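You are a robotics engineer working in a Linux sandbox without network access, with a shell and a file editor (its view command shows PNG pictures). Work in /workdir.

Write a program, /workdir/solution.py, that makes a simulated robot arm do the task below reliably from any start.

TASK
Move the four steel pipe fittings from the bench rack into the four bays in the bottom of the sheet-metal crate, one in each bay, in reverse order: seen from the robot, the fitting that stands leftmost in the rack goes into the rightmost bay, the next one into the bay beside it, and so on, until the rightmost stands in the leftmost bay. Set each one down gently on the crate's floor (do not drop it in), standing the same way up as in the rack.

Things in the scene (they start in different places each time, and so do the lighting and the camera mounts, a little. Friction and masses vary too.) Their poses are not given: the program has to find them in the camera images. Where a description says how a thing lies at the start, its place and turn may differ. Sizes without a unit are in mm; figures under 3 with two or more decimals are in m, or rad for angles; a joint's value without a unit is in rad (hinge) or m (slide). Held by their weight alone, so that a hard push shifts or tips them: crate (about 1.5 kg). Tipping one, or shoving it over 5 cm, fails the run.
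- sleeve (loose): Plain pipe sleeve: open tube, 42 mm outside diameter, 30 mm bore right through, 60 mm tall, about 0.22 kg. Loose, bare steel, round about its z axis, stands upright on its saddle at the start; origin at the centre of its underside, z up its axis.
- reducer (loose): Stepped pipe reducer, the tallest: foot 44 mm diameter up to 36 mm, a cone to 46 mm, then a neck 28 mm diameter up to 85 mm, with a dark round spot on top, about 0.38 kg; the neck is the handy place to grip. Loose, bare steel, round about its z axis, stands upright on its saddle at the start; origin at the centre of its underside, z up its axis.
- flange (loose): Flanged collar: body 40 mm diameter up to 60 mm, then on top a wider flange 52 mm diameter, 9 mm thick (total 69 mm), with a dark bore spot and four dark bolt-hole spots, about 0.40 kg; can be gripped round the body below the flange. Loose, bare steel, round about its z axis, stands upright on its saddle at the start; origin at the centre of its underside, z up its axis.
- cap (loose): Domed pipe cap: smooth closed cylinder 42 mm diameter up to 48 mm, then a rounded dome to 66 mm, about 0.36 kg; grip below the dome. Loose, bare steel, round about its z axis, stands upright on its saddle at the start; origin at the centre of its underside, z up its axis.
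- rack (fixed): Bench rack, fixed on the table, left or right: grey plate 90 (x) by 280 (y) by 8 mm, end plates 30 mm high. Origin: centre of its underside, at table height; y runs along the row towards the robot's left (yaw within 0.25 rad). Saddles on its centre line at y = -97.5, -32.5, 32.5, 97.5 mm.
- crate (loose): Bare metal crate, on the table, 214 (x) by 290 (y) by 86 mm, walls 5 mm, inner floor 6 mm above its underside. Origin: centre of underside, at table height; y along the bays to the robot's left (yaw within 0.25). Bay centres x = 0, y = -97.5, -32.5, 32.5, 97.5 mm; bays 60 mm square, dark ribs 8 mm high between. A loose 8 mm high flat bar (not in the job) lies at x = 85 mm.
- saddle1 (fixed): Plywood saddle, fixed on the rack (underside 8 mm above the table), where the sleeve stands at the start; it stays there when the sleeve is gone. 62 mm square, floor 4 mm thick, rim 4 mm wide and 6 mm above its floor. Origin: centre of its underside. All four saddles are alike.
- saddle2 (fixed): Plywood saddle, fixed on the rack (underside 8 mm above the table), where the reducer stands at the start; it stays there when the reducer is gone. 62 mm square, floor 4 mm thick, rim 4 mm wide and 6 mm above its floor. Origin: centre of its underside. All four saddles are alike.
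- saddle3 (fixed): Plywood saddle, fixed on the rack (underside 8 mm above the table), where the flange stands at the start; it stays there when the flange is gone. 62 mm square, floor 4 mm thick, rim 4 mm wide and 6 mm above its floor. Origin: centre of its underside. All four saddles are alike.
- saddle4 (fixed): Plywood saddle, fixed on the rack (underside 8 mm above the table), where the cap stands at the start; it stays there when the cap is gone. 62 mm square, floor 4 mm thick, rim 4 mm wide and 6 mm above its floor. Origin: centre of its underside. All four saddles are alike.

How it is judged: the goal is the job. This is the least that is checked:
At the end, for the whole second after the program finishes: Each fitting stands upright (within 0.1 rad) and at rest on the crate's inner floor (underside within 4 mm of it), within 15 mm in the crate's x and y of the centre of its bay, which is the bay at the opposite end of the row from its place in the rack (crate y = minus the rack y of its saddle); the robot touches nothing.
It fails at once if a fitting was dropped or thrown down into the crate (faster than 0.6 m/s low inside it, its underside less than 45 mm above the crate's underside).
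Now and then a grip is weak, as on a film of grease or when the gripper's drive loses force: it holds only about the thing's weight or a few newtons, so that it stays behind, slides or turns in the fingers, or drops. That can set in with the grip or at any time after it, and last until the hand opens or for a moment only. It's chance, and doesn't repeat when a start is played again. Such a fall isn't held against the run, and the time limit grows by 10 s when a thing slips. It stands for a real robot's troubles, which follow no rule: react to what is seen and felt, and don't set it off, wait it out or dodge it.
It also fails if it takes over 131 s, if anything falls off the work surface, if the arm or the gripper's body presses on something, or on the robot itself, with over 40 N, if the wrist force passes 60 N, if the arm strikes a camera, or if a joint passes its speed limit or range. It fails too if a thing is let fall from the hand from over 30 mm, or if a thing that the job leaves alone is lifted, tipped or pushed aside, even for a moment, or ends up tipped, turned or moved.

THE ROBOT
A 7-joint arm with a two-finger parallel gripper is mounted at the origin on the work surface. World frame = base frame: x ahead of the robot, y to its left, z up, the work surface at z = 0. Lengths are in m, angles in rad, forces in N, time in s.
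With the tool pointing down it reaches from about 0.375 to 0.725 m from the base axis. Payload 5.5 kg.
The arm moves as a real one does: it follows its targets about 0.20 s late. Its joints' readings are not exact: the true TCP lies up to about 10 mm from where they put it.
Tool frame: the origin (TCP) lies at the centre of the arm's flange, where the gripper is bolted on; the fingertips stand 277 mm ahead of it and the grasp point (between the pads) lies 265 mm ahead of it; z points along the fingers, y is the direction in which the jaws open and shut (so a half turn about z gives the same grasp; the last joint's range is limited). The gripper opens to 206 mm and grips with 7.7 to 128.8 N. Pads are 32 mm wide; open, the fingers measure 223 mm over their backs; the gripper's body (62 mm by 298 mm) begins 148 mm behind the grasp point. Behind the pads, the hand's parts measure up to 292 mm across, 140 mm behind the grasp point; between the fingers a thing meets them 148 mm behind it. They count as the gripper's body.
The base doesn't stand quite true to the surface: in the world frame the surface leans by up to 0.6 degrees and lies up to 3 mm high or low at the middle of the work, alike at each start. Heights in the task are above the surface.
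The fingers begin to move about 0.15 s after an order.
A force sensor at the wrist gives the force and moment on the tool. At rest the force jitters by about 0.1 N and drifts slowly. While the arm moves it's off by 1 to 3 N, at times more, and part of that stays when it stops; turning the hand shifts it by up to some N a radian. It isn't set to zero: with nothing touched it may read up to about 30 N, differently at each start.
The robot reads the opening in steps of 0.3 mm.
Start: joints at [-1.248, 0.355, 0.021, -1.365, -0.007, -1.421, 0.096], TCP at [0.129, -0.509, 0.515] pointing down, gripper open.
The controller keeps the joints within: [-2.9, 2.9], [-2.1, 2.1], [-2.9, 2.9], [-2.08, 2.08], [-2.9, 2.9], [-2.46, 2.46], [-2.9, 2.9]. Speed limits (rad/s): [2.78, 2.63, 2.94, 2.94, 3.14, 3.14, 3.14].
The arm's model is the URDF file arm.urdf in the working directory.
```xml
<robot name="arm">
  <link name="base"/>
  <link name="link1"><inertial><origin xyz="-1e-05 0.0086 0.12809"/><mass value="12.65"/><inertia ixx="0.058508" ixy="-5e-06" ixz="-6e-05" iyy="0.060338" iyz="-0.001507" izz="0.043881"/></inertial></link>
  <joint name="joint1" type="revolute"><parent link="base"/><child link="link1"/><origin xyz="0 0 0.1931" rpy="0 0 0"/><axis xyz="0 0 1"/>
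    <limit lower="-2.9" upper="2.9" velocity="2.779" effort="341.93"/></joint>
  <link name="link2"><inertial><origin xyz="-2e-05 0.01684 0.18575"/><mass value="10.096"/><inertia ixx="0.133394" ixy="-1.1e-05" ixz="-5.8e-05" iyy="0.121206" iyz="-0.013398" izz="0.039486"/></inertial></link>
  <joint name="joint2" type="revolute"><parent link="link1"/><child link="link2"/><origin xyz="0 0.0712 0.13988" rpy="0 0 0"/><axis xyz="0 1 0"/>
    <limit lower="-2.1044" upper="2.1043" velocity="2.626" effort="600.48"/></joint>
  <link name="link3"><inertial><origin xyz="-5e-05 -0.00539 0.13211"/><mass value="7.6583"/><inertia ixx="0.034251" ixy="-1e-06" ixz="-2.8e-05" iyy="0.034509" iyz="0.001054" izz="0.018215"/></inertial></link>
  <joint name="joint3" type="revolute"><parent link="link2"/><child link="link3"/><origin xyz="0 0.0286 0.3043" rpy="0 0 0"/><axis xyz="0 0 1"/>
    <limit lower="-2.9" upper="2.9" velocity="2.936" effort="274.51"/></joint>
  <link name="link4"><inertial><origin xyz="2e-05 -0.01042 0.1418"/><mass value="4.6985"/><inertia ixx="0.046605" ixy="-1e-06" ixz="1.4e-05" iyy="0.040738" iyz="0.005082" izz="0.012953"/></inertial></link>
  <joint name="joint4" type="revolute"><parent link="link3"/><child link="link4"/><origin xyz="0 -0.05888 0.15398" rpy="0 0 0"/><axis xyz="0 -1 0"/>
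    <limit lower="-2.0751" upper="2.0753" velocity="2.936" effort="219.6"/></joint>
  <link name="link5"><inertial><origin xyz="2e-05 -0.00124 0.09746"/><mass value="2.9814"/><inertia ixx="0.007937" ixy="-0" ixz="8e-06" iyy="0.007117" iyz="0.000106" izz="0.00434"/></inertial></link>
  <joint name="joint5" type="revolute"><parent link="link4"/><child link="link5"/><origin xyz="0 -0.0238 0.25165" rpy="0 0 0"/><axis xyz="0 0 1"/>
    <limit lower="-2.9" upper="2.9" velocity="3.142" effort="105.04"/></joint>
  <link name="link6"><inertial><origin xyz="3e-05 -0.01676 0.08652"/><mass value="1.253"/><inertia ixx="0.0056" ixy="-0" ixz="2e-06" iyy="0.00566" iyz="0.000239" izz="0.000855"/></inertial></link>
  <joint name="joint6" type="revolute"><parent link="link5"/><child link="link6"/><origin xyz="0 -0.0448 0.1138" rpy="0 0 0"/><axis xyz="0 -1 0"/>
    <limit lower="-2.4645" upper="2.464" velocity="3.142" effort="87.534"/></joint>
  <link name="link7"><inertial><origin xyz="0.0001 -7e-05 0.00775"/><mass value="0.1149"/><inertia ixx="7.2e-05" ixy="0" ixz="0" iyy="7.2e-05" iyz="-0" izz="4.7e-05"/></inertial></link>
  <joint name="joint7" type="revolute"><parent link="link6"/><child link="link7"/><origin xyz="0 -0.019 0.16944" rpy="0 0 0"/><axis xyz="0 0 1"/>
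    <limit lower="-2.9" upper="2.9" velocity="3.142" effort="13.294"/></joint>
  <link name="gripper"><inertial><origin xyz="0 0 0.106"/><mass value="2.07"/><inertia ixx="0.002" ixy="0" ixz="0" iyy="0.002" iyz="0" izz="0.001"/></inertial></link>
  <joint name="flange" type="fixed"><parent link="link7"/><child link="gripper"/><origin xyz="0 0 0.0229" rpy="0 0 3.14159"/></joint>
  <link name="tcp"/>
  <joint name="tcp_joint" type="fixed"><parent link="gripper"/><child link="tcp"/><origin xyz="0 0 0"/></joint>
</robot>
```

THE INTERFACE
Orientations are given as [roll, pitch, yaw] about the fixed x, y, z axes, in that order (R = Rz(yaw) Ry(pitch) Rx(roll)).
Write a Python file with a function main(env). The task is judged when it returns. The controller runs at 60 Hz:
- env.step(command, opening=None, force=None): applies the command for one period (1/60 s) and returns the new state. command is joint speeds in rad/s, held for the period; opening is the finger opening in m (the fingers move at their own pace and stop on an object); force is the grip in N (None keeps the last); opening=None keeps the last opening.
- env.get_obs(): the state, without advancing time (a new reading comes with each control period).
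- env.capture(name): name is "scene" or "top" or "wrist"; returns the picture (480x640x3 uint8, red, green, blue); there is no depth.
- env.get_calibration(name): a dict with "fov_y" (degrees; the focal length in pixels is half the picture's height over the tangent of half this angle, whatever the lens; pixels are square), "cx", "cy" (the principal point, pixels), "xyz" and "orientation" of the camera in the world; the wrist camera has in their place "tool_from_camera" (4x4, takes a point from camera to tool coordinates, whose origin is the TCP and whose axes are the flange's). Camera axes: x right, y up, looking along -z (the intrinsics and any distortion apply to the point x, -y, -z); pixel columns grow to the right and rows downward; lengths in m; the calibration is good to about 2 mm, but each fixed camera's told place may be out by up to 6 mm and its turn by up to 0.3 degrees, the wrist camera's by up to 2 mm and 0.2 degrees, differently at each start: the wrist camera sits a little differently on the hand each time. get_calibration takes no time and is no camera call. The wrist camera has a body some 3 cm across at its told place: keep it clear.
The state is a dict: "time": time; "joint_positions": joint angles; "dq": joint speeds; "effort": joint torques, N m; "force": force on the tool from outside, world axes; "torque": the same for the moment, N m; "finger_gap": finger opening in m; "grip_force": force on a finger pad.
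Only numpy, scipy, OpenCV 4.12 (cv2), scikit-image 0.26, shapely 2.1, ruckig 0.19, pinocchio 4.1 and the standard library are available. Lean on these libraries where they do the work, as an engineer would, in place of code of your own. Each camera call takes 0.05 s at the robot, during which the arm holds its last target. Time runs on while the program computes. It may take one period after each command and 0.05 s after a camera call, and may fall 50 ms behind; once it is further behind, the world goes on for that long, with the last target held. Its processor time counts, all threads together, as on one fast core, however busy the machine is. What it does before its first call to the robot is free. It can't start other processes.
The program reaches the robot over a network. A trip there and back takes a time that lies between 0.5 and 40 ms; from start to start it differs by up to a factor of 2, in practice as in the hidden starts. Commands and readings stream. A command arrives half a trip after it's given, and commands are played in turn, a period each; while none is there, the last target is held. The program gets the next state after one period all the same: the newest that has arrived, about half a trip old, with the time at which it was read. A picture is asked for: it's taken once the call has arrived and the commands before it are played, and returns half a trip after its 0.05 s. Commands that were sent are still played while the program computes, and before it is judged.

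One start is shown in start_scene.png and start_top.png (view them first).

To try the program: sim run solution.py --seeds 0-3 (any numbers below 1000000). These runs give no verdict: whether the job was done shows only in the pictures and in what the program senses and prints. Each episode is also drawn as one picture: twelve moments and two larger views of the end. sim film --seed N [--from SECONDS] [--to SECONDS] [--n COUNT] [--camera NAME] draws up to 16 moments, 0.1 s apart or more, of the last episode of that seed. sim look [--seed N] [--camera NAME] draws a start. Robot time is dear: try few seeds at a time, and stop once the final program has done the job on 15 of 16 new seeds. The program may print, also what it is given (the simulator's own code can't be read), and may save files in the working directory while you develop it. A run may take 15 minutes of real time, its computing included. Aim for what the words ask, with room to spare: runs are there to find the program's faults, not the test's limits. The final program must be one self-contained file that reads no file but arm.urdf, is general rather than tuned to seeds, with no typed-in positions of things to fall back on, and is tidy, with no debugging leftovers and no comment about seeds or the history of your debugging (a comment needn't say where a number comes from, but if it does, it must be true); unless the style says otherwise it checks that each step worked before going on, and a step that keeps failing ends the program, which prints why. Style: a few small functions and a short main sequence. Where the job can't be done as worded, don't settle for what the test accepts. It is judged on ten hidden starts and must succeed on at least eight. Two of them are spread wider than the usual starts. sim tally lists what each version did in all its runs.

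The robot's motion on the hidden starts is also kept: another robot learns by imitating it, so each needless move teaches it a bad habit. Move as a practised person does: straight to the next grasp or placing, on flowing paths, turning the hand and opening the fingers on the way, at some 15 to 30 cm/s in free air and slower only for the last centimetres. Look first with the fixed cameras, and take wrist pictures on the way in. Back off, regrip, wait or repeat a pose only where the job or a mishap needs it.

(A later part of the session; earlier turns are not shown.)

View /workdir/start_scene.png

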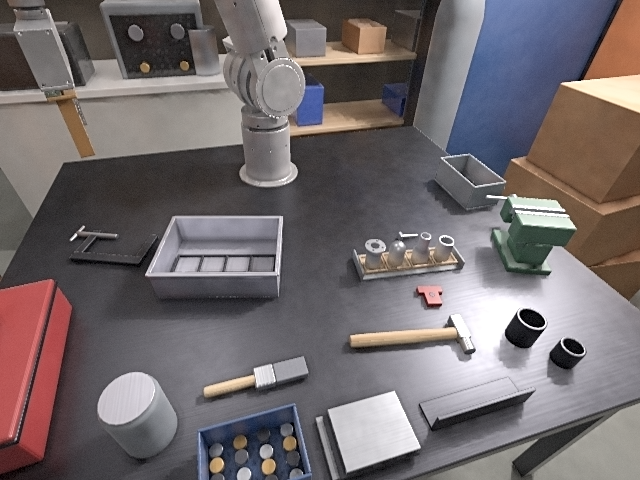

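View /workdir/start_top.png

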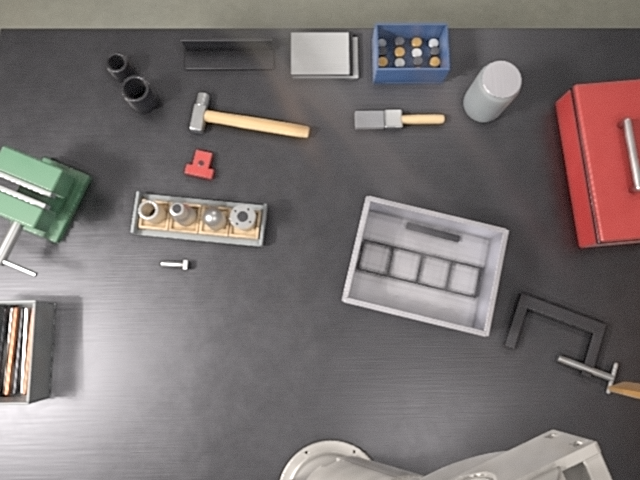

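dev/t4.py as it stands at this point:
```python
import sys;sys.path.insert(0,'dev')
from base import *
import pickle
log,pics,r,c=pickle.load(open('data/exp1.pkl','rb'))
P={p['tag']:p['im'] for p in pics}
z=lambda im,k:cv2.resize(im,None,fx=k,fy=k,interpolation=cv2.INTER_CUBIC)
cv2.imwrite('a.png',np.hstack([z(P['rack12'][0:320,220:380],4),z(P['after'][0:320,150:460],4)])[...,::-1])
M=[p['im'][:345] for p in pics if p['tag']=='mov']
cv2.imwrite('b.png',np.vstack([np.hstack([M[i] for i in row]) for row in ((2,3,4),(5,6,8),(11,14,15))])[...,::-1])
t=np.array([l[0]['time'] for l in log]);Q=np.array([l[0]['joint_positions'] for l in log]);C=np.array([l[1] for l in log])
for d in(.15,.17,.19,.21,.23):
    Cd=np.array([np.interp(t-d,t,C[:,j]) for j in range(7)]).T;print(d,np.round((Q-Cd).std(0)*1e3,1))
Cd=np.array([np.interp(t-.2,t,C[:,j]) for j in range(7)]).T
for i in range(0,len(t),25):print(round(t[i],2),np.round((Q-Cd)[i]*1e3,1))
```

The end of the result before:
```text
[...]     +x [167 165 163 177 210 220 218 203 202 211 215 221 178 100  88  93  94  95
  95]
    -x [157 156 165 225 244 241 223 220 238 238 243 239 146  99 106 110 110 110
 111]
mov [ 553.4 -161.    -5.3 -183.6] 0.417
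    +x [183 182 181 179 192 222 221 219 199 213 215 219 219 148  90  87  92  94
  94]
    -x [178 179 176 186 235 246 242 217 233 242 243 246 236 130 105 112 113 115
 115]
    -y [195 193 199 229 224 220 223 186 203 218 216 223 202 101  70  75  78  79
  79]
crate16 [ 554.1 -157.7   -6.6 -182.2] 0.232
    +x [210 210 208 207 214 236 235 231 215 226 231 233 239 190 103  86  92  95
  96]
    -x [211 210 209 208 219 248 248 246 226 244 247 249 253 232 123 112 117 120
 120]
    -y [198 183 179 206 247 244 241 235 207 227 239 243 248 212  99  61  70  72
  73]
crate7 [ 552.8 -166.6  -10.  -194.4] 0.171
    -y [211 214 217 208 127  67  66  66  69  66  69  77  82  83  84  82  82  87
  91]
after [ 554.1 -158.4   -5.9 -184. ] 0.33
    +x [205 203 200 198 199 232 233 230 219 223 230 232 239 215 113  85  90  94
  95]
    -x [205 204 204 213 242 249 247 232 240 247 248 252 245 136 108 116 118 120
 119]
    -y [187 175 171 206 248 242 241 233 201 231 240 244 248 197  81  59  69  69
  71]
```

```bash
cd /workdir; cat > solution.py <<'E'
"""Move four pipe fittings from the rack into the crate's bays, in reverse order."""
from dataclasses import dataclass

import cv2
import numpy as np
import pinocchio as pin
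from numpy.lib.stride_tricks import sliding_window_view
from ruckig import InputParameter, OutputParameter, Ruckig, Synchronization
from scipy.interpolate import CubicHermiteSpline
from scipy.optimize import linear_sum_assignment, minimize
from scipy.spatial.transform import Rotation

cv2.setNumThreads(1)

DT = 1 / 60
EXPOSURE = 0.05          # a picture is this much older than the reading that follows it
REACH = 0.265            # from the flange to the grasp point
DOWN = np.array([[0, -1, 0], [-1, 0, 0], [0, 0, -1.0]])   # hand down, jaws along x
OPENING, GRIP = 0.080, 20.0
CRUISE = 0.135           # height at which a fitting's underside, or the fingertips, travel
ROW = np.array([-0.0975, -0.0325, 0.0325, 0.0975])        # y of the saddles and of the bays
SADDLE_FLOOR, CRATE_FLOOR = 0.012, 0.006


class Mishap(Exception):
    """A step did not work."""


def pose(xyz=(0, 0, 0), rotvec=(0, 0, 0)):
    T = np.eye(4)
    T[:3, :3], T[:3, 3] = pin.exp3(np.array(rotvec, float)), xyz
    return T


def apply(T, points):
    return np.asarray(points) @ T[:3, :3].T + T[:3, 3]


def yaw_of(T):
    return np.arctan2(T[1, 0], T[0, 0])


class Shape:
    def __init__(self, name, grasp, width, profile):
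        self.name, self.grasp, self.width = name, grasp, width
        corners = np.array(profile, float)
        rings = [corners[:1]]
        for a, b in zip(corners, corners[1:]):
            part = np.linspace(a, b, 2 + int(abs(b[1] - a[1]) / 8))[1:]
            part[:-1, 2] = 0
            rings.append(part)
        r, z, sharp = np.vstack(rings).T
        self.r, self.z, self.sharp = r / 1000, z / 1000, sharp[1:-1, None] > 0
        self.height = self.z[-1]
        turn = np.linspace(0, 2 * np.pi, 33)
        self.mesh = np.stack([np.outer(self.r, np.cos(turn)), np.outer(self.r, np.sin(turn)),
                              np.outer(self.z, np.ones(33))], -1)
        m = self.mesh
        self.normals = np.cross(m[1:, 1:] - m[:-1, :-1], m[1:, :-1] - m[:-1, 1:])

    def edges(self, eye):
        m = self.mesh
        front = ((eye - m[:-1, :-1]) * self.normals).sum(-1) > 0
        ring = (front[1:] != front[:-1]) | (self.sharp & front[1:])
        side = front != np.roll(front, 1, 1)
        edges = np.vstack([np.stack([m[1:-1, :-1], m[1:-1, 1:]], 2)[ring],
                           np.stack([m[:-1, :-1], m[1:, :-1]], 2)[side]])
        sight = (eye - m[-1, 0]) / np.linalg.norm(eye - m[-1, 0])
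        p = edges.mean(1)[:, None] + np.arange(0.004, 0.08, 0.004)[:, None] * sight
        inside = np.hypot(p[..., 0], p[..., 1]) < np.interp(p[..., 2], self.z, self.r, 0, 0) - 0.001
        return edges[~inside.any(1)]


DOME = [(21 * np.cos(a), 48 + 18 * np.sin(a), 0) for a in np.linspace(0, np.pi / 2, 7)]
SHAPES = [
    Shape("sleeve", 0.030, 0.042, [(0, 0, 0), (15, 0, 1), (21, 0, 1), (21, 60, 1), (15, 60, 1), (0, 60, 0)]),
    Shape("reducer", 0.063, 0.028, [(0, 0, 0), (22, 0, 1), (22, 36, 0), (14, 46, 0), (14, 85, 1), (10, 85, 1), (0, 85, 0)]),
    Shape("flange", 0.030, 0.052, [(0, 0, 0), (20, 0, 1), (20, 60, 0), (26, 60, 1), (26, 69, 1), (12, 69, 1), (0, 69, 0)]),
    Shape("cap", 0.030, 0.042, [(0, 0, 0), (21, 0, 1)] + DOME),
]


def line(a, b):
    p = np.linspace(a, b, 2 + int(np.linalg.norm(np.subtract(b, a)) / 0.009))
    return np.stack([p[:-1], p[1:]], 1)


def rectangle(half_x, half_y, z, y=0.0):
    c = [(half_x, y + half_y, z), (-half_x, y + half_y, z), (-half_x, y - half_y, z), (half_x, y - half_y, z)]
    return np.vstack([line(c[i - 1], c[i]) for i in range(4)])


RACK = np.vstack([rectangle(half, half, 0.018, y) for y in ROW for half in (0.031, 0.027)]
                 + [line((x, -0.135, 0.008), (x, 0.135, 0.008)) for x in (-0.045, 0.045)])
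RIBS = np.vstack([rectangle(0.03, 0.03, 0.014, y)[:, ::-1] for y in ROW] + [rectangle(0.035, 0.1325, 0.014)])
RIM = np.vstack([rectangle(0.1115, 0.1495, 0.086)] * 2 + [rectangle(0.102, 0.140, 0.086)])


def rack_edges(eye):
    return RACK


def crate_edges(eye):
    ribs = RIBS.copy()
    outward = np.cross(ribs[:, 1] - ribs[:, 0], [0, 0, 1])
    ribs[((eye - ribs[:, 0]) * outward).sum(1) > 0, :, 2] = CRATE_FLOOR
    return np.vstack([ribs, RIM])


class View:
    MARGIN = 64

    def __init__(self, image, calibration, tool=None, gap=0.0):
        if tool is None:
            T = pose(calibration["xyz"], Rotation.from_euler("xyz", calibration["orientation"]).as_rotvec())
        else:
            T = tool @ calibration["tool_from_camera"]
        self.image, self.tool = image, tool
        self.eye, self.R = T[:3, 3], T[:3, :3] * [1, -1, -1]
        self.f = image.shape[0] / 2 / np.tan(np.radians(calibration["fov_y"]) / 2)
        self.centre = np.array([calibration["cx"], calibration["cy"]])
        self.clear = np.ones(image.shape[:2], np.float32)
        if tool is not None:
            self.mask_hand(gap)
        rgb = cv2.GaussianBlur(image.astype(np.float32), (0, 0), 0.8)
        gx, gy = (cv2.Sobel(rgb, -1, *d, scale=1 / 8) for d in ((1, 0), (0, 1)))
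        xx, yy, xy = (cv2.transform(a, np.full((1, 3), 1 / 3)) for a in (gx * gx, gy * gy, gx * gy))
        size = np.sqrt(xx + yy) + 1e-3
        weight = self.clear / (size * (size + 8))
        self.field = cv2.merge([(yy - xx) * weight, -2 * xy * weight])

    def mask_hand(self, gap):
        inner, outer = gap / 2 - 0.001, gap / 2 + 0.011
        for x, y, z in [((-0.1, 0.032), (-0.15, 0.15), (0.1, 0.132)),
                        ((-0.017, 0.017), (inner, outer), (0.12, 0.278)),
                        ((-0.017, 0.017), (-outer, -inner), (0.12, 0.278))]:
            box = apply(self.tool, np.stack(np.meshgrid(x, y, z), -1).reshape(-1, 3))
            cv2.fillConvexPoly(self.clear, cv2.convexHull(self.project(box).astype(np.int32)), 0)

    def project(self, points):
        p = (points - self.eye) @ self.R
        return p[..., :2] / p[..., 2:] * self.f + self.centre

    def at_height(self, pixel, z):
        ray = self.R @ np.append((pixel - self.centre) / self.f, 1)
        return self.eye + ray * (z - self.eye[2]) / ray[2]

    def outline(self, edges):
        uv = self.project(edges)
        d = uv[:, 1] - uv[:, 0]
        length = np.hypot(*d.T)
        angle = 2 * np.arctan2(d[:, 1], d[:, 0])
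        return (uv[:, 0] + d / 2).astype(np.float32), np.c_[np.cos(angle), np.sin(angle)], length / length.sum()

    def score(self, edges):
        at, direction, share = self.outline(edges)
        return share @ (cv2.remap(self.field, at[None], None, cv2.INTER_LINEAR)[0] * direction).sum(1)

    def visible(self, edges):
        at, _, share = self.outline(edges)
        return share @ cv2.remap(self.clear, at[None], None, cv2.INTER_LINEAR)[0]

    def placed(self, model, T):
        return apply(T, model(T[:3, :3].T @ (self.eye - T[:3, 3])))

    def search(self, model, guesses, radius):
        n = int(np.ceil(radius * self.f / np.linalg.norm(guesses[0][:3, 3] - self.eye)))
        padded = cv2.copyMakeBorder(self.field, n, n, n, n, cv2.BORDER_CONSTANT)
        windows = sliding_window_view(padded, (2 * n + 1, 2 * n + 1, 2))[:, :, 0]
        best = -1.0, None
        for T in guesses:
            edges = self.placed(model, T)
            at, direction, share = self.outline(edges)
            u, v = np.round(at).astype(int).T
            on = (u >= 0) & (u < windows.shape[1]) & (v >= 0) & (v < windows.shape[0])
            weights = (direction * share[:, None])[on].astype(np.float32)
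            both = weights.T @ windows[v[on], u[on]].reshape(on.sum(), (2 * n + 1) ** 2 * 2)
            scores = both[0, 0::2] + both[1, 1::2]
            if scores.max() > best[0]:
                row, column = divmod(scores.argmax(), 2 * n + 1)
                middle = (edges[on] if on.any() else edges).mean((0, 1))
                shift = self.at_height(self.project(middle) + [column - n, row - n], middle[2]) - middle
                best = scores.max(), pose(shift) @ T
        return best

    def refine(self, model, T, free):
        edges, pivot = self.placed(model, T), pose(T[:3, 3])
        back = pose(-T[:3, 3])
        steps = np.diag([0.001, 0.001, 0.003, 0.02, 0.02, 0.01])[free]

        def motion(x):
            return pivot @ pose(*(x @ steps).reshape(2, 3)) @ back

        simplex = np.vstack([np.zeros(len(free)), np.eye(len(free))])
        fit = minimize(lambda x: -self.score(apply(motion(x), edges)), simplex[0], method="Nelder-Mead",
                       options=dict(initial_simplex=simplex, xatol=0.1, fatol=1e-3, maxfev=120))
        seen = self.visible(apply(motion(fit.x), edges))
        return -fit.fun / max(seen, 0.2), motion(fit.x) @ T


CELL = 0.003
GRID = np.stack(np.meshgrid(np.arange(0.22, 0.88, CELL), np.arange(-0.62, 0.62, CELL), indexing="ij"), -1)


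def plan(view, z):
    at = view.project(np.dstack([GRID, np.full(GRID.shape[:2], z)])).astype(np.float32)
    return cv2.remap(view.image, at, None, cv2.INTER_LINEAR, borderMode=cv2.BORDER_REPLICATE).astype(np.float32)


def find_pattern(name, *layers):
    x, y = np.mgrid[-40:41, -54:55] * CELL
    best = 0.0, None
    for yaw in np.arange(-0.42, 0.43, 0.035):
        u, v = np.cos(yaw) * x + np.sin(yaw) * y, np.cos(yaw) * y - np.sin(yaw) * x
        scores = sum(cv2.matchTemplate(chart, cv2.GaussianBlur(np.float32(pattern(u, v)), (0, 0), 0.8),
                                       cv2.TM_CCOEFF_NORMED) for chart, pattern in layers) / len(layers)
        _, score, _, (j, i) = cv2.minMaxLoc(scores)
        if score > best[0]:
            best = score, pose((*GRID[i + 40, j + 54], 0), (0, 0, yaw))
    if best[0] < 0.25:
        raise Mishap(f"the {name} is not to be seen")
    return best[1]


def find_rack_and_crate(top):
    def from_cell(x, y):
        return np.maximum(abs(x), abs(y[..., None] - ROW).min(-1))

    floor = plan(top, 0.014)
    red, green, blue = cv2.split(floor)
    wood = np.clip((np.minimum(red, 1.25 * green) - blue) / (red + 30), 0, 0.3)
    ribs = cv2.morphologyEx(np.log(floor.mean(2) + 20), cv2.MORPH_BLACKHAT, np.ones((5, 5)))
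    rim = cv2.morphologyEx(np.log(plan(top, 0.086).mean(2) + 20), cv2.MORPH_GRADIENT, np.ones((3, 3)))
    rack = find_pattern("rack", (wood, lambda x, y: abs(from_cell(x, y) - 0.026) < 0.005))
    crate = find_pattern("crate", (ribs.clip(0, 0.5), lambda x, y: abs(from_cell(x, y) - 0.0325) < 0.003),
                         (rim.clip(0, 0.5), lambda x, y: abs(np.maximum(abs(x) - 0.1115, abs(y) - 0.1495)) < 0.003))
    return rack, crate


def relocate(view, model, T, radius=0.02):
    guesses = [pose((0, 0, z)) @ T @ pose(rotvec=(0, 0, yaw)) for z in (-0.008, 0, 0.008) for yaw in (-0.02, 0, 0.02)]
    score, found = view.refine(model, view.search(model, guesses, radius)[1], [0, 1, 2, 5])
    print("  reloc", model.__name__, round(score, 2), np.round((found - T)[:3, 3] * 1e3, 1), round(found[2,3]*1e3,1), round(yaw_of(found) - yaw_of(T), 3))
    if score < 0.2:
        raise Mishap("the wrist camera does not show what it should")
    return found


def identify(views, rack):
    scores = np.zeros((4, 4))
    for view in views:
        seen = relocate(view, rack_edges, rack) if view is views[0] else view.search(rack_edges, [rack], 0.02)[1]
        scores += [[view.search(shape.edges, [seen @ pose((0, y, SADDLE_FLOOR))], 0.007)[0] for shape in SHAPES]
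                   for y in ROW]
    print(np.round(scores, 2))
    return [SHAPES[k] for k in linear_sum_assignment(scores, maximize=True)[1]]


class Axes:
    def __init__(self, position, speed, acceleration):
        n = len(position)
        self.ruckig, self.state, self.result = Ruckig(n, DT), InputParameter(n), OutputParameter(n)
        self.state.synchronization = Synchronization.Phase
        self.state.current_position = position
        self.state.max_acceleration, self.state.max_jerk = acceleration, [6 * a for a in acceleration]
        self.speed = speed
        self.aim(position)

    def aim(self, target, speed=None):
        self.state.control_interface = type(self.state.control_interface).Position
        self.state.target_position, self.state.max_velocity = list(target), speed or self.speed

    def brake(self):
        self.state.control_interface = type(self.state.control_interface).Velocity

    def advance(self):
        self.ruckig.update(self.state, self.result)
        self.result.pass_to_input(self.state)

    @property
    def position(self):
        return np.array(self.state.current_position)

    @property
    def remaining(self):
        return np.linalg.norm((self.state.target_position - self.position)[:2])


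class Arm:
    def __init__(self, env):
        self.env, self.obs = env, env.get_obs()
        self.model = pin.buildModelFromUrdf("arm.urdf")
        self.data, self.frame = self.model.createData(), self.model.getFrameId("tcp")
        self.q = np.array(self.obs["joint_positions"])
        x, y, z = self.hand()[:3, 3]
        self.level = Axes([x, y, yaw_of(self.hand()), 0.0], [0.25, 0.27, 1.0, 0.8], [0.8, 0.8, 3.0, 2.0])
        self.vertical = Axes([z], [0.2], [0.8])
        self.opening, self.forces = OPENING, [self.obs["force"]]

    def flange(self, q):
        return pin.updateFramePlacement(self.model, self.forward(q), self.frame).homogeneous

    def forward(self, q):
        pin.forwardKinematics(self.model, self.data, q)
        return self.data

    def hand(self, flange=None):
        T = (self.flange(self.obs["joint_positions"]) if flange is None else flange) @ pose((0, 0, REACH))
        T[:3, :3] = T[:3, :3] @ DOWN.T
        return T

    def step(self):
        self.level.advance()
        self.vertical.advance()
        (x, y, yaw, tilt), (z,) = self.level.position, self.vertical.position
        R = Rotation.from_euler("xyz", [tilt, 0, yaw]).as_matrix() @ DOWN
        now = self.flange(self.q)
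        error = np.r_[[x, y, z] - REACH * R[:, 2] - now[:3, 3], pin.log3(R @ now[:3, :3].T)]
        J = pin.computeFrameJacobian(self.model, self.data, self.q, self.frame, pin.LOCAL_WORLD_ALIGNED)
        posture = -self.q * [0, 0, DT, 0, 0, 0, 0]
        change = posture + J.T @ np.linalg.solve(J @ J.T + 1e-4 * np.eye(6), error - J @ posture)
        change /= max(1.0, abs(change).max() / (1.8 * DT))
        target = np.clip(self.q + change, self.model.lowerPositionLimit + 0.03, self.model.upperPositionLimit - 0.03)
        self.obs = self.env.step((target - self.q) / DT, self.opening, GRIP)
        self.q = target
        self.forces.append(self.obs["force"])

    def run(self, done, seconds=8.0):
        for _ in range(round(seconds / DT)):
            if done():
                return True
            self.step()
        return False

    def look(self):
        before = self.obs
        image = self.env.capture("wrist")
        self.obs = after = self.env.get_obs()
        path = CubicHermiteSpline(*([o[key] for o in (before, after)] for key in ("time", "joint_positions", "dq")))
        q = path(max(before["time"], after["time"] - EXPOSURE))
        return View(image, self.env.get_calibration("wrist"), self.flange(q), after["finger_gap"])

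    def rise(self, height):
        self.vertical.aim([height])
        self.run(lambda: self.vertical.position[0] > height - 0.06)

    def cross(self, xy, yaw, within=0.025):
        self.level.aim([*xy, yaw, 0])
        self.run(lambda: self.level.remaining < within)


def pick(arm, job, shape, y):
    spot = job["rack"] @ pose((0, y, SADDLE_FLOOR))
    arm.cross(spot[:2, 3], yaw_of(spot))
    view = arm.look()
    job["rack"] = relocate(view, rack_edges, job["rack"])
    arm.step()
    spot = job["rack"] @ pose((0, y, SADDLE_FLOOR))
    score, T = view.refine(shape.edges, view.search(shape.edges, [spot], 0.01)[1], [0, 1])
    print(shape.name, round(score, 2), np.round(apply(np.linalg.inv(spot), T[:3, 3]) * 1e3, 1),
          [round(view.search(s.edges, [spot], 0.01)[0], 2) for s in SHAPES[:0]])
    arm.level.aim([*T[:2, 3], yaw_of(spot), 0])
    arm.vertical.aim([T[2, 3] + shape.grasp])
    arm.run(lambda: arm.vertical.remaining < 0.0005)
    arm.opening = 0.0
    arm.run(lambda: arm.obs["grip_force"] > 0.8 * GRIP, 1.5)
    view = arm.look()
    score, T = view.refine(shape.edges, view.search(shape.edges, [T], 0.008)[1], [0, 1])
    held = np.linalg.inv(arm.hand(view.tool)) @ T
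    print("  held", round(score, 2), np.round(held[:3, 3] * 1e3, 1), round(arm.obs["finger_gap"] * 1e3, 1), round(arm.obs["time"], 1))
    return held


def place(arm, job, shape, y, held):
    def goal():
        return job["crate"] @ pose((0, y, CRATE_FLOOR)) @ pose(-held[:3, 3])

    arm.rise(CRUISE + shape.grasp)
    arm.cross(goal()[:2, 3], yaw_of(goal()))
    view = arm.look()
    job["crate"] = relocate(view, crate_edges, job["crate"])
    arm.step()
    print("  inhand", round(view.score(view.placed(shape.edges, arm.hand(view.tool) @ held)), 2), round(arm.obs["finger_gap"] * 1e3, 1))
    if arm.obs["finger_gap"] < 0.02:
        print("LOST")
        return
    rest = np.median(arm.forces[-60:], 0)[2]
    z = goal()[2, 3]
    arm.level.aim([*goal()[:2, 3], yaw_of(goal()), 0])
    arm.vertical.aim([z + 0.006])
    arm.run(lambda: arm.vertical.remaining < 0.001)
    arm.vertical.aim([z - 0.008], [0.012])
    touched = arm.run(lambda: arm.obs["force"][2] - rest > 5, 1.6)
    print("  touch", touched, np.round(apply(np.linalg.inv(goal()), arm.hand()[:3, 3]) * 1e3, 1), round(arm.obs["time"], 1))
    arm.vertical.aim([arm.hand()[2, 3]])
    arm.opening = OPENING
    arm.run(lambda: arm.obs["finger_gap"] > shape.width + 0.006, 1.0)
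    arm.rise(CRUISE + 0.012)
    view = arm.look()
    bay = job["crate"] @ pose((0, y, CRATE_FLOOR))
    score, T = view.refine(shape.edges, view.search(shape.edges, [bay], 0.015)[1], [0, 1])
    print("  placed", round(score, 2), np.round(apply(np.linalg.inv(bay), T[:3, 3]) * 1e3, 1))


def main(env):
    views = [View(env.capture(name), env.get_calibration(name)) for name in ("top", "scene")]
    rack, crate = find_rack_and_crate(views[0])
    shapes = identify(views, rack)
    print([s.name for s in shapes], np.round(rack[:2, 3], 3), np.round(crate[:2, 3], 3))
    job = dict(rack=rack, crate=crate)
    arm = Arm(env)
    order = sorted(range(4), key=lambda k: -abs(apply(rack, [0, ROW[k], 0])[1] - crate[1, 3]))
    first = apply(rack, [0, ROW[order[0]], 0])[:2]
    start = arm.level.position[:2]
    via = (start / np.linalg.norm(start) + first / np.linalg.norm(first))
    via *= (np.linalg.norm(start) + np.linalg.norm(first)) / 2 / np.linalg.norm(via)
    arm.vertical.aim([CRUISE + 0.012], [0.04])
    arm.cross(via, yaw_of(rack), 0.1)
    arm.vertical.aim([CRUISE + 0.012], [0.08])
    for k in order:
        held = pick(arm, job, shapes[k], ROW[k])
        place(arm, job, shapes[k], -ROW[k], held)
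    arm.run(lambda: arm.vertical.remaining < 0.001)
E
cat > dev/wrap.py <<'E'

_main = main
def main(env):
    import pickle, time, traceback, zlib
    rec = dict(steps=[], pics=[])
    class Env:
        def get_obs(s): return env.get_obs()
        def get_calibration(s, n): return env.get_calibration(n)
        def capture(s, n):
            o0 = env.get_obs(); im = env.capture(n)
            rec['pics'].append(dict(cam=n, im=im, before=o0, after=env.get_obs(), cal=env.get_calibration(n)))
            return im
        def step(s, c, opening=None, force=None):
            if 'FAULT' in globals(): opening, force = FAULT(rec, opening, force)
            o = env.step(c, opening, force); rec['steps'].append((o, np.array(c), opening)); return o
    try:
        _main(Env())
    except Exception:
        print(traceback.format_exc())
    finally:
        key = zlib.crc32(np.round(env.get_calibration('top')['xyz'], 4).tobytes()) % 10000
        print('rec', key)
        pickle.dump(rec, open(f'data/r{key}.pkl', 'wb'))
E
cat > dev/go.sh <<'E'
cd /workdir; cat solution.py $2 dev/wrap.py > dev/run.py; sim run dev/run.py --seeds $1
E
cat > dev/t7.py <<'E'
import sys;sys.path.insert(0,'.')
from solution import *
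import pickle,glob,time
for f in glob.glob('data/p_*'):
    d=pickle.load(open(f,'rb'));t=time.time();V=[View(*d[n]) for n in('top','scene')];print(time.time()-t);r,c=find_rack_and_crate(V[0]);print(time.time()-t)
    print([s.name for s in identify(V,r)],time.time()-t)
log,pics,r,c=pickle.load(open('data/exp1.pkl','rb'))
class E:
    def get_obs(s):return log[0][0]
a=Arm(E());a.level.brake()
for p in pics:
    if p['tag'] in('rack17','crate16','after'):
        t=time.time();v=View(p['im'],p['cal'],a.flange(p['obs']['joint_positions']),p['obs']['finger_gap']);t1=time.time()
        o,m=(r,rack_edges) if 'rack' in p['tag'] else (c,crate_edges)
        T=relocate(v,m,pose((o[1],o[2],0),(0,0,o[3])));print(t1-t,time.time()-t1)
        if p['tag']=='rack17':
            for y in ROW[1:]:print([round(v.refine(s.edges,v.search(s.edges,[T@pose((0,y,.012))],.01)[1],[0,1])[0],2) for s in SHAPES])
E
python3 dev/t7.py
```

```text
0.1197350025177002
0.46460556983947754
  reloc rack_edges 0.45 [ 1.5  4.7 -5.3] -5.3 0.002
[[0.62 0.53 0.98 0.57]
 [0.91 0.55 0.57 0.82]
 [0.7  0.52 0.45 0.75]
 [0.49 0.79 0.45 0.75]]
['flange', 'sleeve', 'cap', 'reducer'] 0.5357098579406738
0.079345703125
0.4557490348815918
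  reloc rack_edges 0.43 [-3.9  2.3 10. ] 10.0 0.017
[[0.47 0.82 0.48 0.75]
 [1.07 0.69 0.57 0.88]
 [0.72 0.58 0.5  0.97]
 [0.68 0.58 0.93 0.71]]
['reducer', 'sleeve', 'cap', 'flange'] 0.5711307525634766
  reloc rack_edges 0.62 [ -4.5 -10.   -6.1] -6.1 -0.009
0.07704019546508789 0.06685805320739746
[np.float64(0.29), np.float64(0.36), np.float64(0.32), np.float64(0.47)]
[np.float64(0.44), np.float64(0.58), np.float64(0.5), np.float64(0.46)]
[np.float64(0.23), np.float64(0.33), np.float64(0.57), np.float64(0.36)]
  reloc crate_edges 0.65 [-4.7  2.1 -3.2] -3.2 -0.013
0.030890226364135742 0.07773661613464355
  reloc crate_edges 0.68 [-4.6  1.9 -3.3] -3.3 -0.008
0.022058963775634766 0.08717012405395508
```

```bash
cd /workdir; cat > dev/t8.py <<'E'
import sys;sys.path.insert(0,'.')
from solution import *
import pickle,glob,time,cProfile
log,pics,r,c=pickle.load(open('data/exp1.pkl','rb'))
class E:
    def get_obs(s):return log[0][0]
a=Arm(E())
def draw(v,segs,k=4):
    im=cv2.resize((v.image*(.6+.4*v.clear[...,None])).astype(np.uint8)[...,::-1],None,fx=k,fy=k,interpolation=cv2.INTER_CUBIC)
    for seg in segs:
      for u in v.project(seg).mean(1): cv2.circle(im,tuple(np.round((u+.5)*k-.5).astype(int)),1,(0,0,255),-1)
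    return im
out=[]
M=[p for p in pics if p['tag']=='mov']
for p in [M[6]]+[p for p in pics if p['tag'] in('rack12','rack5')]:
    o=p['obs'];v=View(p['im'],p['cal'],a.flange(o['joint_positions']-.05*o['dq']),o['finger_gap'])
    T=relocate(v,rack_edges,pose((r[1],r[2],0),(0,0,r[3])));S=[]
    for y,k in zip(ROW,(0,3,1,2)):
        s=SHAPES[k];T0=T@pose((0,y,.012));sc,F=v.refine(s.edges,v.search(s.edges,[T0],.01)[1],[0,1]);S.append(v.placed(s.edges,F));print(s.name,round(sc,2),np.round(apply(np.linalg.inv(T0),F[:3,3])*1e3,1))
        if k in(1,2):print('   ',[(rr,round(v.score(apply(F,np.stack([m[:-1],m[1:]],1))),2)) for rr in np.arange(8,15,.5).tolist()+[25,25.5,26] for m in [np.c_[np.cos(np.linspace(0,6.28,40))*rr/1e3,np.sin(np.linspace(0,6.28,40))*rr/1e3,np.full(40,s.height)]]].__repr__().replace('np.float64',''))
    out.append(draw(v,S)[:1400,800:1440])
cv2.imwrite('a.png',np.hstack(out))
cProfile.run("for i in range(10):v=View(p['im'],p['cal'],v.tool,.08);relocate(v,rack_edges,T)",'prof');import pstats;pstats.Stats('prof').sort_stats('tottime').print_stats(10)
E
python3 dev/t8.py | grep -v reloc; rm prof
```

View /workdir/a.png

```text
sleeve 0.54 [ 0.6  1.6 -0. ]
cap 0.5 [ 1.5 -1.5 -0. ]
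reducer 0.56 [ 0.5 -1.7  0. ]
    [(8.0, (0.38)), (8.5, (0.56)), (9.0, (0.74)), (9.5, (0.81)), (10.0, (0.8)), (10.5, (0.71)), (11.0, (0.57)), (11.5, (0.48)), (12.0, (0.55)), (12.5, (0.63)), (13.0, (0.66)), (13.5, (0.66)), (14.0, (0.62)), (14.5, (0.5)), (25, (0.1)), (25.5, (0.09)), (26, (0.09))]
flange 0.49 [-1.5  2.2 -0. ]
    [(8.0, (0.06)), (8.5, (0.08)), (9.0, (0.09)), (9.5, (0.1)), (10.0, (0.12)), (10.5, (0.16)), (11.0, (0.21)), (11.5, (0.28)), (12.0, (0.35)), (12.5, (0.37)), (13.0, (0.36)), (13.5, (0.33)), (14.0, (0.27)), (14.5, (0.18)), (25, (0.25)), (25.5, (0.31)), (26, (0.35))]
sleeve 0.32 [-0.7  0.8 -0. ]
cap 0.49 [ 1.7 -1.   0. ]
reducer 0.58 [ 0.  -1.7  0. ]
    [(8.0, (0.3)), (8.5, (0.45)), (9.0, (0.61)), (9.5, (0.77)), (10.0, (0.81)), (10.5, (0.75)), (11.0, (0.6)), (11.5, (0.49)), (12.0, (0.55)), (12.5, (0.7)), (13.0, (0.76)), (13.5, (0.73)), (14.0, (0.61)), (14.5, (0.4)), (25, (0.37)), (25.5, (0.35)), (26, (0.33))]
flange 0.5 [0.1 1.5 0. ]
    [(8.0, (0.08)), (8.5, (0.12)), (9.0, (0.16)), (9.5, (0.27)), (10.0, (0.4)), (10.5, (0.54)), (11.0, (0.69)), (11.5, (0.78)), (12.0, (0.78)), (12.5, (0.68)), (13.0, (0.51)), (13.5, (0.38)), (14.0, (0.26)), (14.5, (0.16)), (25, (0.47)), (25.5, (0.52)), (26, (0.52))]
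sleeve 0.0 [ 7.1 -6.1 -0. ]
cap 0.39 [ 1.5 -0.5  0. ]
reducer 0.52 [ 0.  -1.8  0. ]
    [(8.0, (0.12)), (8.5, (0.27)), (9.0, (0.49)), (9.5, (0.73)), (10.0, (0.81)), (10.5, (0.71)), (11.0, (0.46)), (11.5, (0.45)), (12.0, (0.56)), (12.5, (0.64)), (13.0, (0.7)), (13.5, (0.64)), (14.0, (0.44)), (14.5, (0.26)), (25, (0.23)), (25.5, (0.24)), (26, (0.22))]
flange 0.54 [-1.   0.6  0. ]
    [(8.0, (0.02)), (8.5, (0.06)), (9.0, (0.11)), (9.5, (0.14)), (10.0, (0.13)), (10.5, (0.32)), (11.0, (0.67)), (11.5, (0.81)), (12.0, (0.81)), (12.5, (0.68)), (13.0, (0.33)), (13.5, (0.14)), (14.0, (0.11)), (14.5, (0.07)), (25, (0.57)), (25.5, (0.48)), (26, (0.41))]
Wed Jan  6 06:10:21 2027    prof

         41423 function calls (41393 primitive calls) in 0.660 seconds

   Ordered by: internal time
   List reduced from 178 to 10 due to restriction <10>

   ncalls  tottime  percall  cumtime  percall filename:lineno(function)
       10    0.166    0.017    0.235    0.024 /workdir/solution.py:166(search)
       10    0.078    0.008    0.191    0.019 /workdir/solution.py:113(__init__)
      570    0.060    0.000    0.060    0.000 /workdir/solution.py:35(apply)
      530    0.044    0.000    0.119    0.000 /workdir/solution.py:148(outline)
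      600    0.040    0.000    0.040    0.000 /workdir/solution.py:140(project)
       10    0.032    0.003    0.032    0.003 {GaussianBlur}
       20    0.030    0.002    0.030    0.002 {Sobel}
       30    0.026    0.001    0.026    0.001 {transform}
     1770    0.018    0.000    0.018    0.000 {method 'reduce' of 'numpy.ufunc' objects}
```

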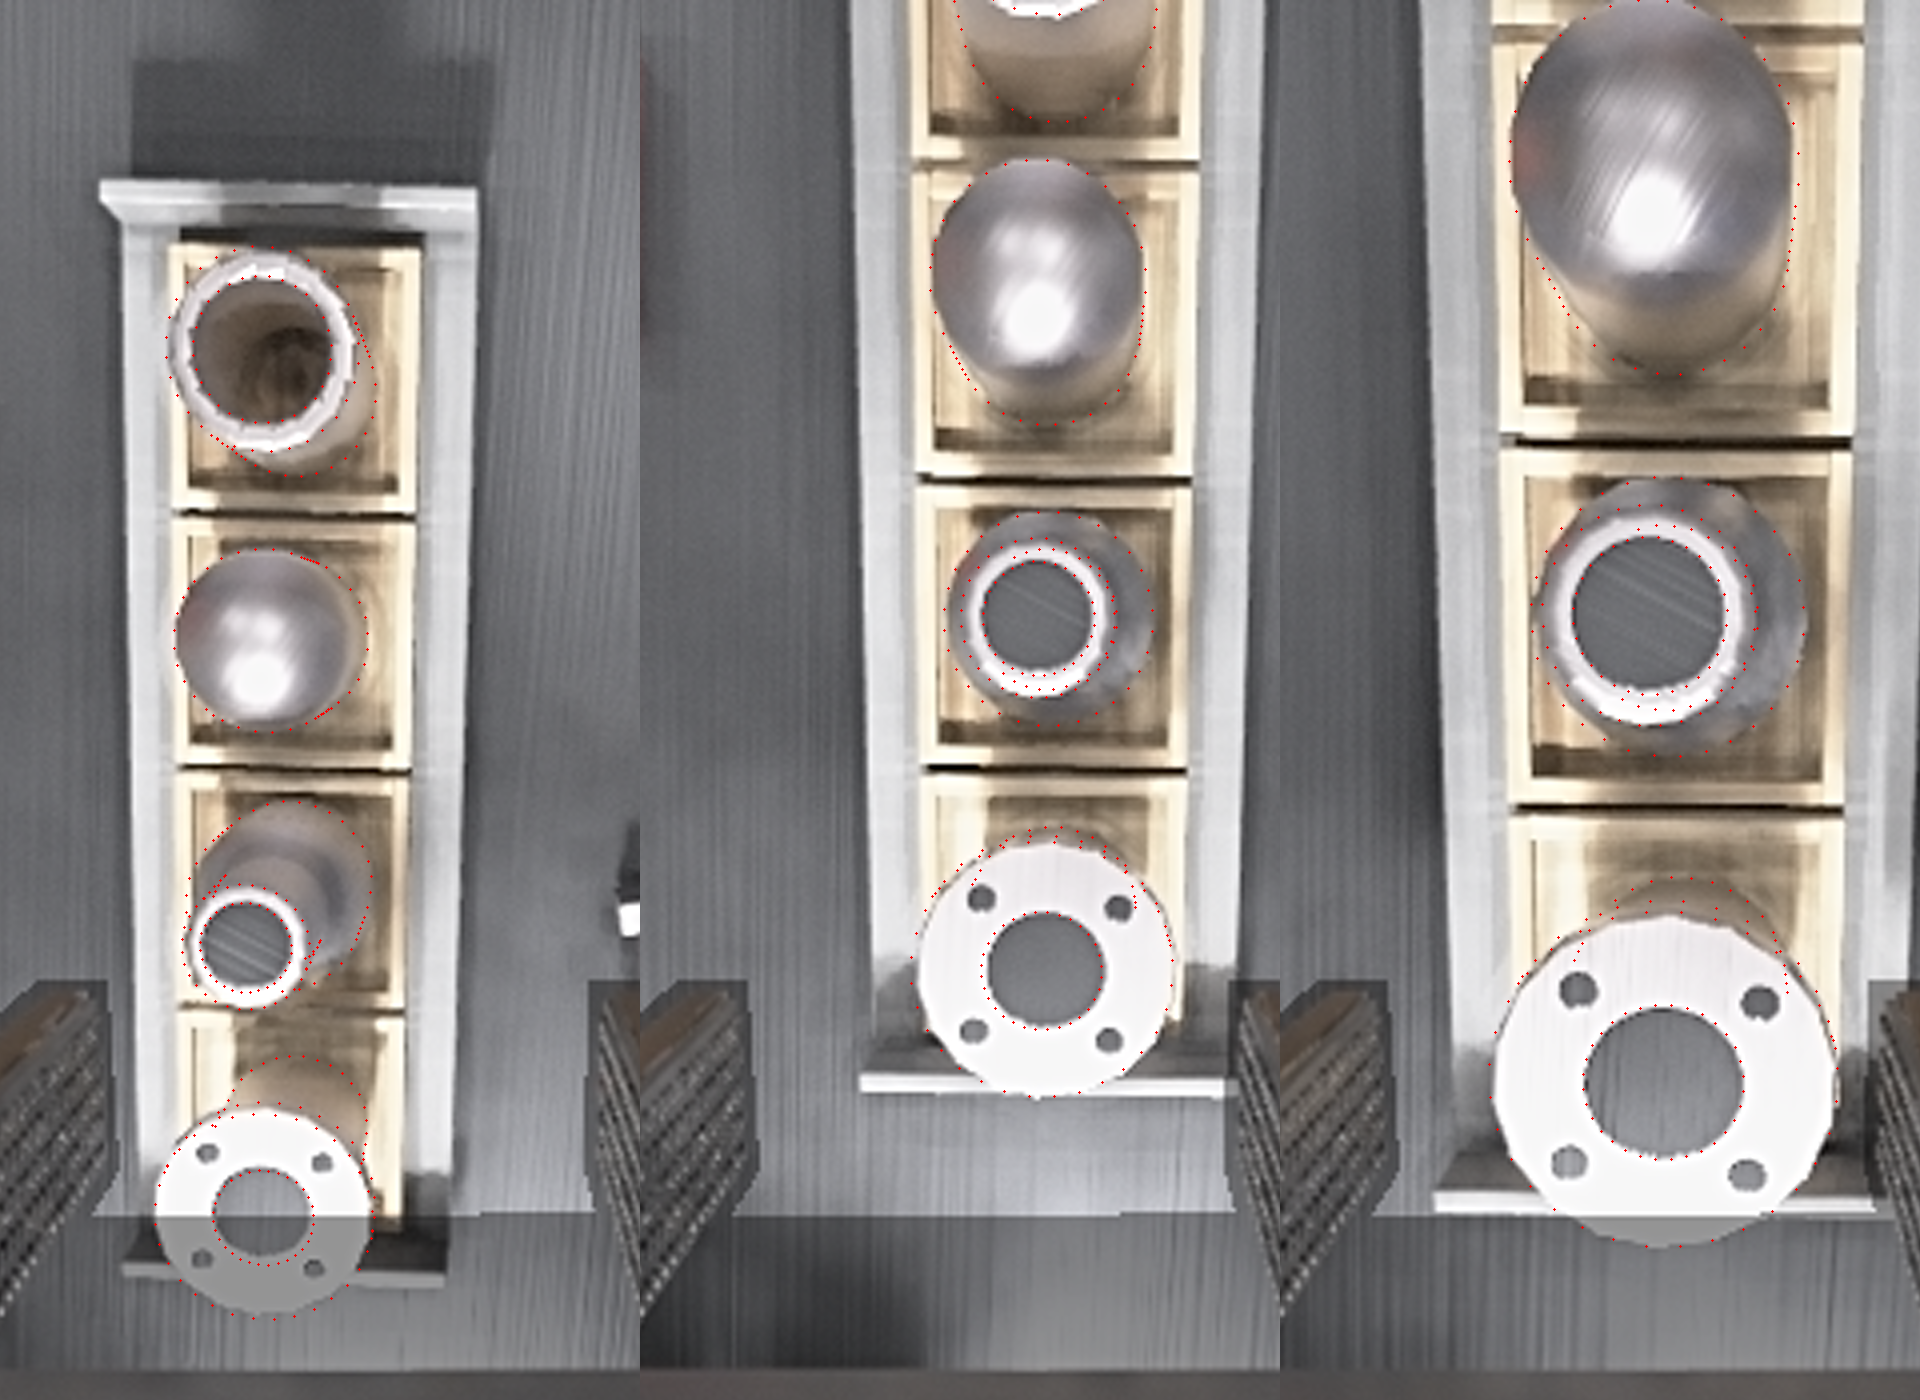

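```bash
cd /workdir; python3 - <<'E'
s=open('solution.py').read()
s=s.replace("(0.1, 0.132)","(0.1, 0.123)")
s=s.replace("(14, 85, 1), (10, 85, 1)","(14, 84, 0), (13, 85, 1), (10, 85, 1)")
s=s.replace("tool=None, gap=0.0):","tool=None, gap=0.0, tick=lambda: None):").replace("self.image, self.tool = image, tool","self.image, self.tool, self.tick = image, tool, tick")
s=s.replace("    def outline(self, edges):\n","    def outline(self, edges):\n        self.tick()\n")
s=s.replace('after["finger_gap"])','after["finger_gap"], self.tick)')
s=s.replace("    def run(self, done","    def tick(self):\n        if time.process_time() - self.stepped > 0.6 * DT:\n            self.step()\n\n    def run(self, done")
s=s.replace("        self.q = target\n","        self.q, self.stepped = target, time.process_time()\n")
s=s.replace("from dataclasses import dataclass","import time\nfrom dataclasses import dataclass")
s=s.replace("    arm.step()\n    spot","    spot").replace("    arm.step()\n    print","    print")
open('solution.py','w').write(s)
E
bash dev/go.sh 1-4
```

```text
seed 1: ran (34.81 s, 0.12 s of it while the program computed)
  peaks (forces smoothed over 0.04 s; joint_speed as a share of its limit): {'wrist_N': 24.77, 'joint_speed': 0.2}
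  printed:
      reloc rack_edges 0.43 [-3.8  2.3  9.6] 9.6 0.017
    [[0.47 0.86 0.47 0.74]
     [1.07 0.72 0.58 0.87]
     [0.72 0.57 0.49 0.98]
     [0.67 0.69 0.94 0.7 ]]
    ['reducer', 'sleeve', 'cap', 'flange'] [0.622 0.13 ] [ 0.625 -0.197]
      reloc rack_edges 0.59 [  2.  -14.7  -4.7] -4.7 -0.0
    flange 0.42 [ 1.4  2.  -0. ] []
      held 0.41 [  1.    1.9 -31.8] 50.7 5.2
      reloc crate_edges 0.53 [  2.5 -14.   -5.6] -5.6 -0.03
      inhand 0.21 50.7
      touch True [ 0.5 -0.3  0.7] 9.9
      placed 0.38 [ 1.4 -0.8  0. ]
      reloc rack_edges 0.68 [ 0.5  0.5 -0.9] -5.6 -0.0
    cap 0.45 [ 0.6 -2.1  0. ] []
      held 0.39 [  2.3  -0.6 -31.9] 41.4 14.1
      reloc crate_edges 0.58 [-0.7 -0.1  0.3] -5.3 0.003
      inhand 0.27 41.4
      touch True [ 1.   1.6 -0.4] 18.5
      placed 0.37 [ 0.4 -0.1  0. ]
      reloc rack_edges 0.68 [-0.   0.3  0.7] -4.9 0.003
    sleeve 0.45 [ 1.5 -1.3 -0. ] []
      held 0.44 [  1.6   0.6 -32. ] 42.2 22.1
      reloc crate_edges 0.52 [-1.  -2.5 -0.4] -5.7 -0.002
      inhand 0.28 42.2
      touch True [0.8 1.2 0.9] 26.0
      placed 0.41 [2.2 1.5 0. ]
      reloc rack_edges 0.65 [ 1.1 -1.2  0.2] -4.6 0.001
    reducer 0.32 [-8.3 -4.3  0. ] []
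      held 0.6 [  0.6   4.3 -65. ] 27.5 29.1
      reloc crate_edges 0.55 [-0.6 -0.2  1.3] -4.4 -0.003
      inhand 0.19 27.7
      touch True [0.9 2.  0.7] 32.5
      placed 0.47 [3.1 1.2 0. ]
    rec 2233
seed 2: stopped at 27.84 s: the force at the wrist passed 60 N (27.84 s, 0.13 s of it while the program computed)
  peaks (forces smoothed over 0.04 s; joint_speed as a share of its limit): {'wrist_N': 111.8, 'joint_speed': 0.32}
  printed:
      reloc rack_edges 0.45 [ 1.2  5.2 -3.5] -3.5 0.001
    [[0.63 0.6  0.99 0.56]
     [0.92 0.58 0.57 0.8 ]
     [0.71 0.52 0.47 0.78]
     [0.48 0.78 0.45 0.71]]
    ['flange', 'sleeve', 'cap', 'reducer'] [ 0.544 -0.224] [0.613 0.241]
      reloc rack_edges 0.43 [-12.2   4.5  -9.8] -9.8 0.009
    flange 0.41 [ 4.  -0.5 -0. ] []
      held 0.47 [ -0.6   0.9 -32.2] 50.7 3.5
      reloc crate_edges 0.6 [-8.6 -7.6 -6.8] -6.8 -0.032
      inhand 0.19 50.7
      touch True [ 0.5  0.4 -4.9] 9.3
      placed 0.54 [ 1.3 -0.9 -0. ]
      reloc rack_edges 0.68 [-1.2 -4.2  4.8] -5.0 -0.021
    sleeve 0.58 [ 0.5  2.  -0. ] []
      held 0.44 [ -0.    1.2 -31.5] 41.2 14.0
      reloc crate_edges 0.62 [ 0.2 -0.1  0.6] -6.2 0.001
      inhand 0.18 41.2
      touch True [ 0.6  0.4 -0.4] 18.9
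      placed 0.49 [ 1.   0.7 -0. ]
      reloc rack_edges 0.67 [-0.6 -0.1  0.1] -4.9 0.001
    cap 0.52 [ 2.6 -0.6  0. ] []
      held 0.27 [ -2.8  -3.1 -31.4] 41.7 23.1
      reloc crate_edges 0.7 [1.  0.5 0.4] -5.8 -0.005
      inhand -0.1 0.5
    LOST
      reloc rack_edges 0.67 [-0.6 -0.1  0.7] -4.2 -0.001
    reducer 0.59 [-0.5  2.6  0. ] []
seed 3: stopped at 27.83 s: the force at the wrist passed 60 N (27.83 s, 0.12 s of it while the program computed)
  peaks (forces smoothed over 0.04 s; joint_speed as a share of its limit): {'wrist_N': 61.06, 'joint_speed': 0.26}
  printed:
      reloc rack_edges 0.41 [ -2.2 -11.    8.1] 8.1 0.005
    [[0.83 0.65 0.6  0.7 ]
     [0.66 0.56 0.37 0.56]
     [0.41 0.46 0.4  0.52]
     [0.55 0.57 0.71 0.48]]
    ['sleeve', 'reducer', 'cap', 'flange'] [0.523 0.235] [ 0.559 -0.158]
      reloc rack_edges 0.68 [-4.1 -7.6 -4.5] -4.5 -0.01
    flange 0.45 [-1.4  1.3 -0. ] []
      held 0.53 [  0.1  -2.1 -31.8] 50.7 5.4
      reloc crate_edges 0.64 [-5.6 -0.7 -3.6] -3.6 -0.01
      inhand 0.26 50.7
      touch True [ 0.6 -0.1 -0.7] 10.5
      placed 0.45 [ 1.1 -0.7  0. ]
      reloc rack_edges 0.65 [ 0.2  0.2 -0.2] -4.7 0.001
    cap 0.47 [ -1.5 -11.6  -0. ] []
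      held 0.24 [ -3.8  -1.5 -32. ] 43.6 14.9
      reloc crate_edges 0.65 [-0.3 -2.8 -0.4] -4.0 -0.003
      inhand -0.01 43.6
      touch True [ 0.6  0.  -0.9] 19.5
      placed 0.31 [6.2 8.4 0. ]
      reloc rack_edges 0.61 [ 1.  -1.1 -2.5] -7.2 -0.002
    reducer 0.29 [ 1.8 -9.4  0. ] []
      held 0.26 [ -2.    1.7 -64.9] 37.8 23.3
      reloc crate_edges 0.7 [-0.4  2.1  0.4] -3.6 0.002
      inhand -0.05 0.5
    LOST
      reloc rack_edges 0.5 [-3.6  2.3  3. ] -4.2 0.027
    sleeve 0.54 [1.6 0.8 0. ] []
seed 4: ran (35.83 s, 0.11 s of it while the program computed)
  peaks (forces smoothed over 0.04 s; joint_speed as a share of its limit): {'wrist_N': 39.58, 'joint_speed': 0.31}
  printed:
      reloc rack_edges 0.44 [0.4 2.3 0.1] 0.1 -0.004
    [[0.67 0.56 0.52 0.75]
     [0.66 0.78 1.11 0.73]
     [0.5  0.79 0.47 0.75]
     [1.17 0.63 0.75 0.88]]
    ['cap', 'flange', 'reducer', 'sleeve'] [ 0.571 -0.116] [0.601 0.301]
      reloc rack_edges 0.42 [-0.9 -7.2 -2.6] -2.6 -0.011
    cap 0.43 [ 0.9 -3.3  0. ] []
      held 0.34 [ -0.1   1.5 -32.1] 41.4 3.6
      reloc crate_edges 0.64 [ 3.4 -3.  -7.9] -7.9 -0.004
      inhand 0.03 41.4
      touch True [0.2 0.1 3.3] 8.6
      placed 0.31 [ 0.2  3.7 -0. ]
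      reloc rack_edges 0.63 [ 0.5  3.  -3.7] -6.3 -0.001
    flange 0.57 [-0.2  2.9  0. ] []
      held 0.53 [ -0.6  -0.6 -31.4] 50.7 13.0
      reloc crate_edges 0.58 [0.6 2.2 0.5] -7.4 -0.002
      inhand 0.28 50.7
      touch True [ 0.5  0.4 -0.3] 17.8
      placed 0.48 [1.6 1.1 0. ]
      reloc rack_edges 0.69 [-0.4 -2.7 -0.5] -6.8 0.0
    reducer 0.6 [1.1 1.4 0. ] []
      held 0.58 [ -0.5   0.9 -64.4] 27.7 21.8
      reloc crate_edges 0.61 [ 0.5 -0.   0.4] -7.0 -0.003
      inhand 0.34 27.5
      touch True [ 0.5  0.3 -0.8] 26.1
      placed 0.49 [ 1.5  0.7 -0. ]
      reloc rack_edges 0.72 [-0.1 -0.   0.8] -6.1 0.0
    sleeve 0.56 [1.  2.7 0. ] []
      held 0.54 [ -0.6   1.3 -32. ] 42.0 29.6
      reloc crate_edges 0.42 [-0.4 -1.7 -0.3] -7.3 0.003
      inhand 0.28 42.0
      touch True [0.6 0.3 0.9] 33.3
      placed 0.49 [ 2.   0.7 -0. ]
    rec 1450
seed 1 drawn, picture: /workdir/pics/film_7_1.png
seed 2 drawn, picture: /workdir/pics/film_7_2.png
seed 3 drawn, picture: /workdir/pics/film_7_3.png
seed 4 drawn, picture: /workdir/pics/film_7_4.png
4 run
```

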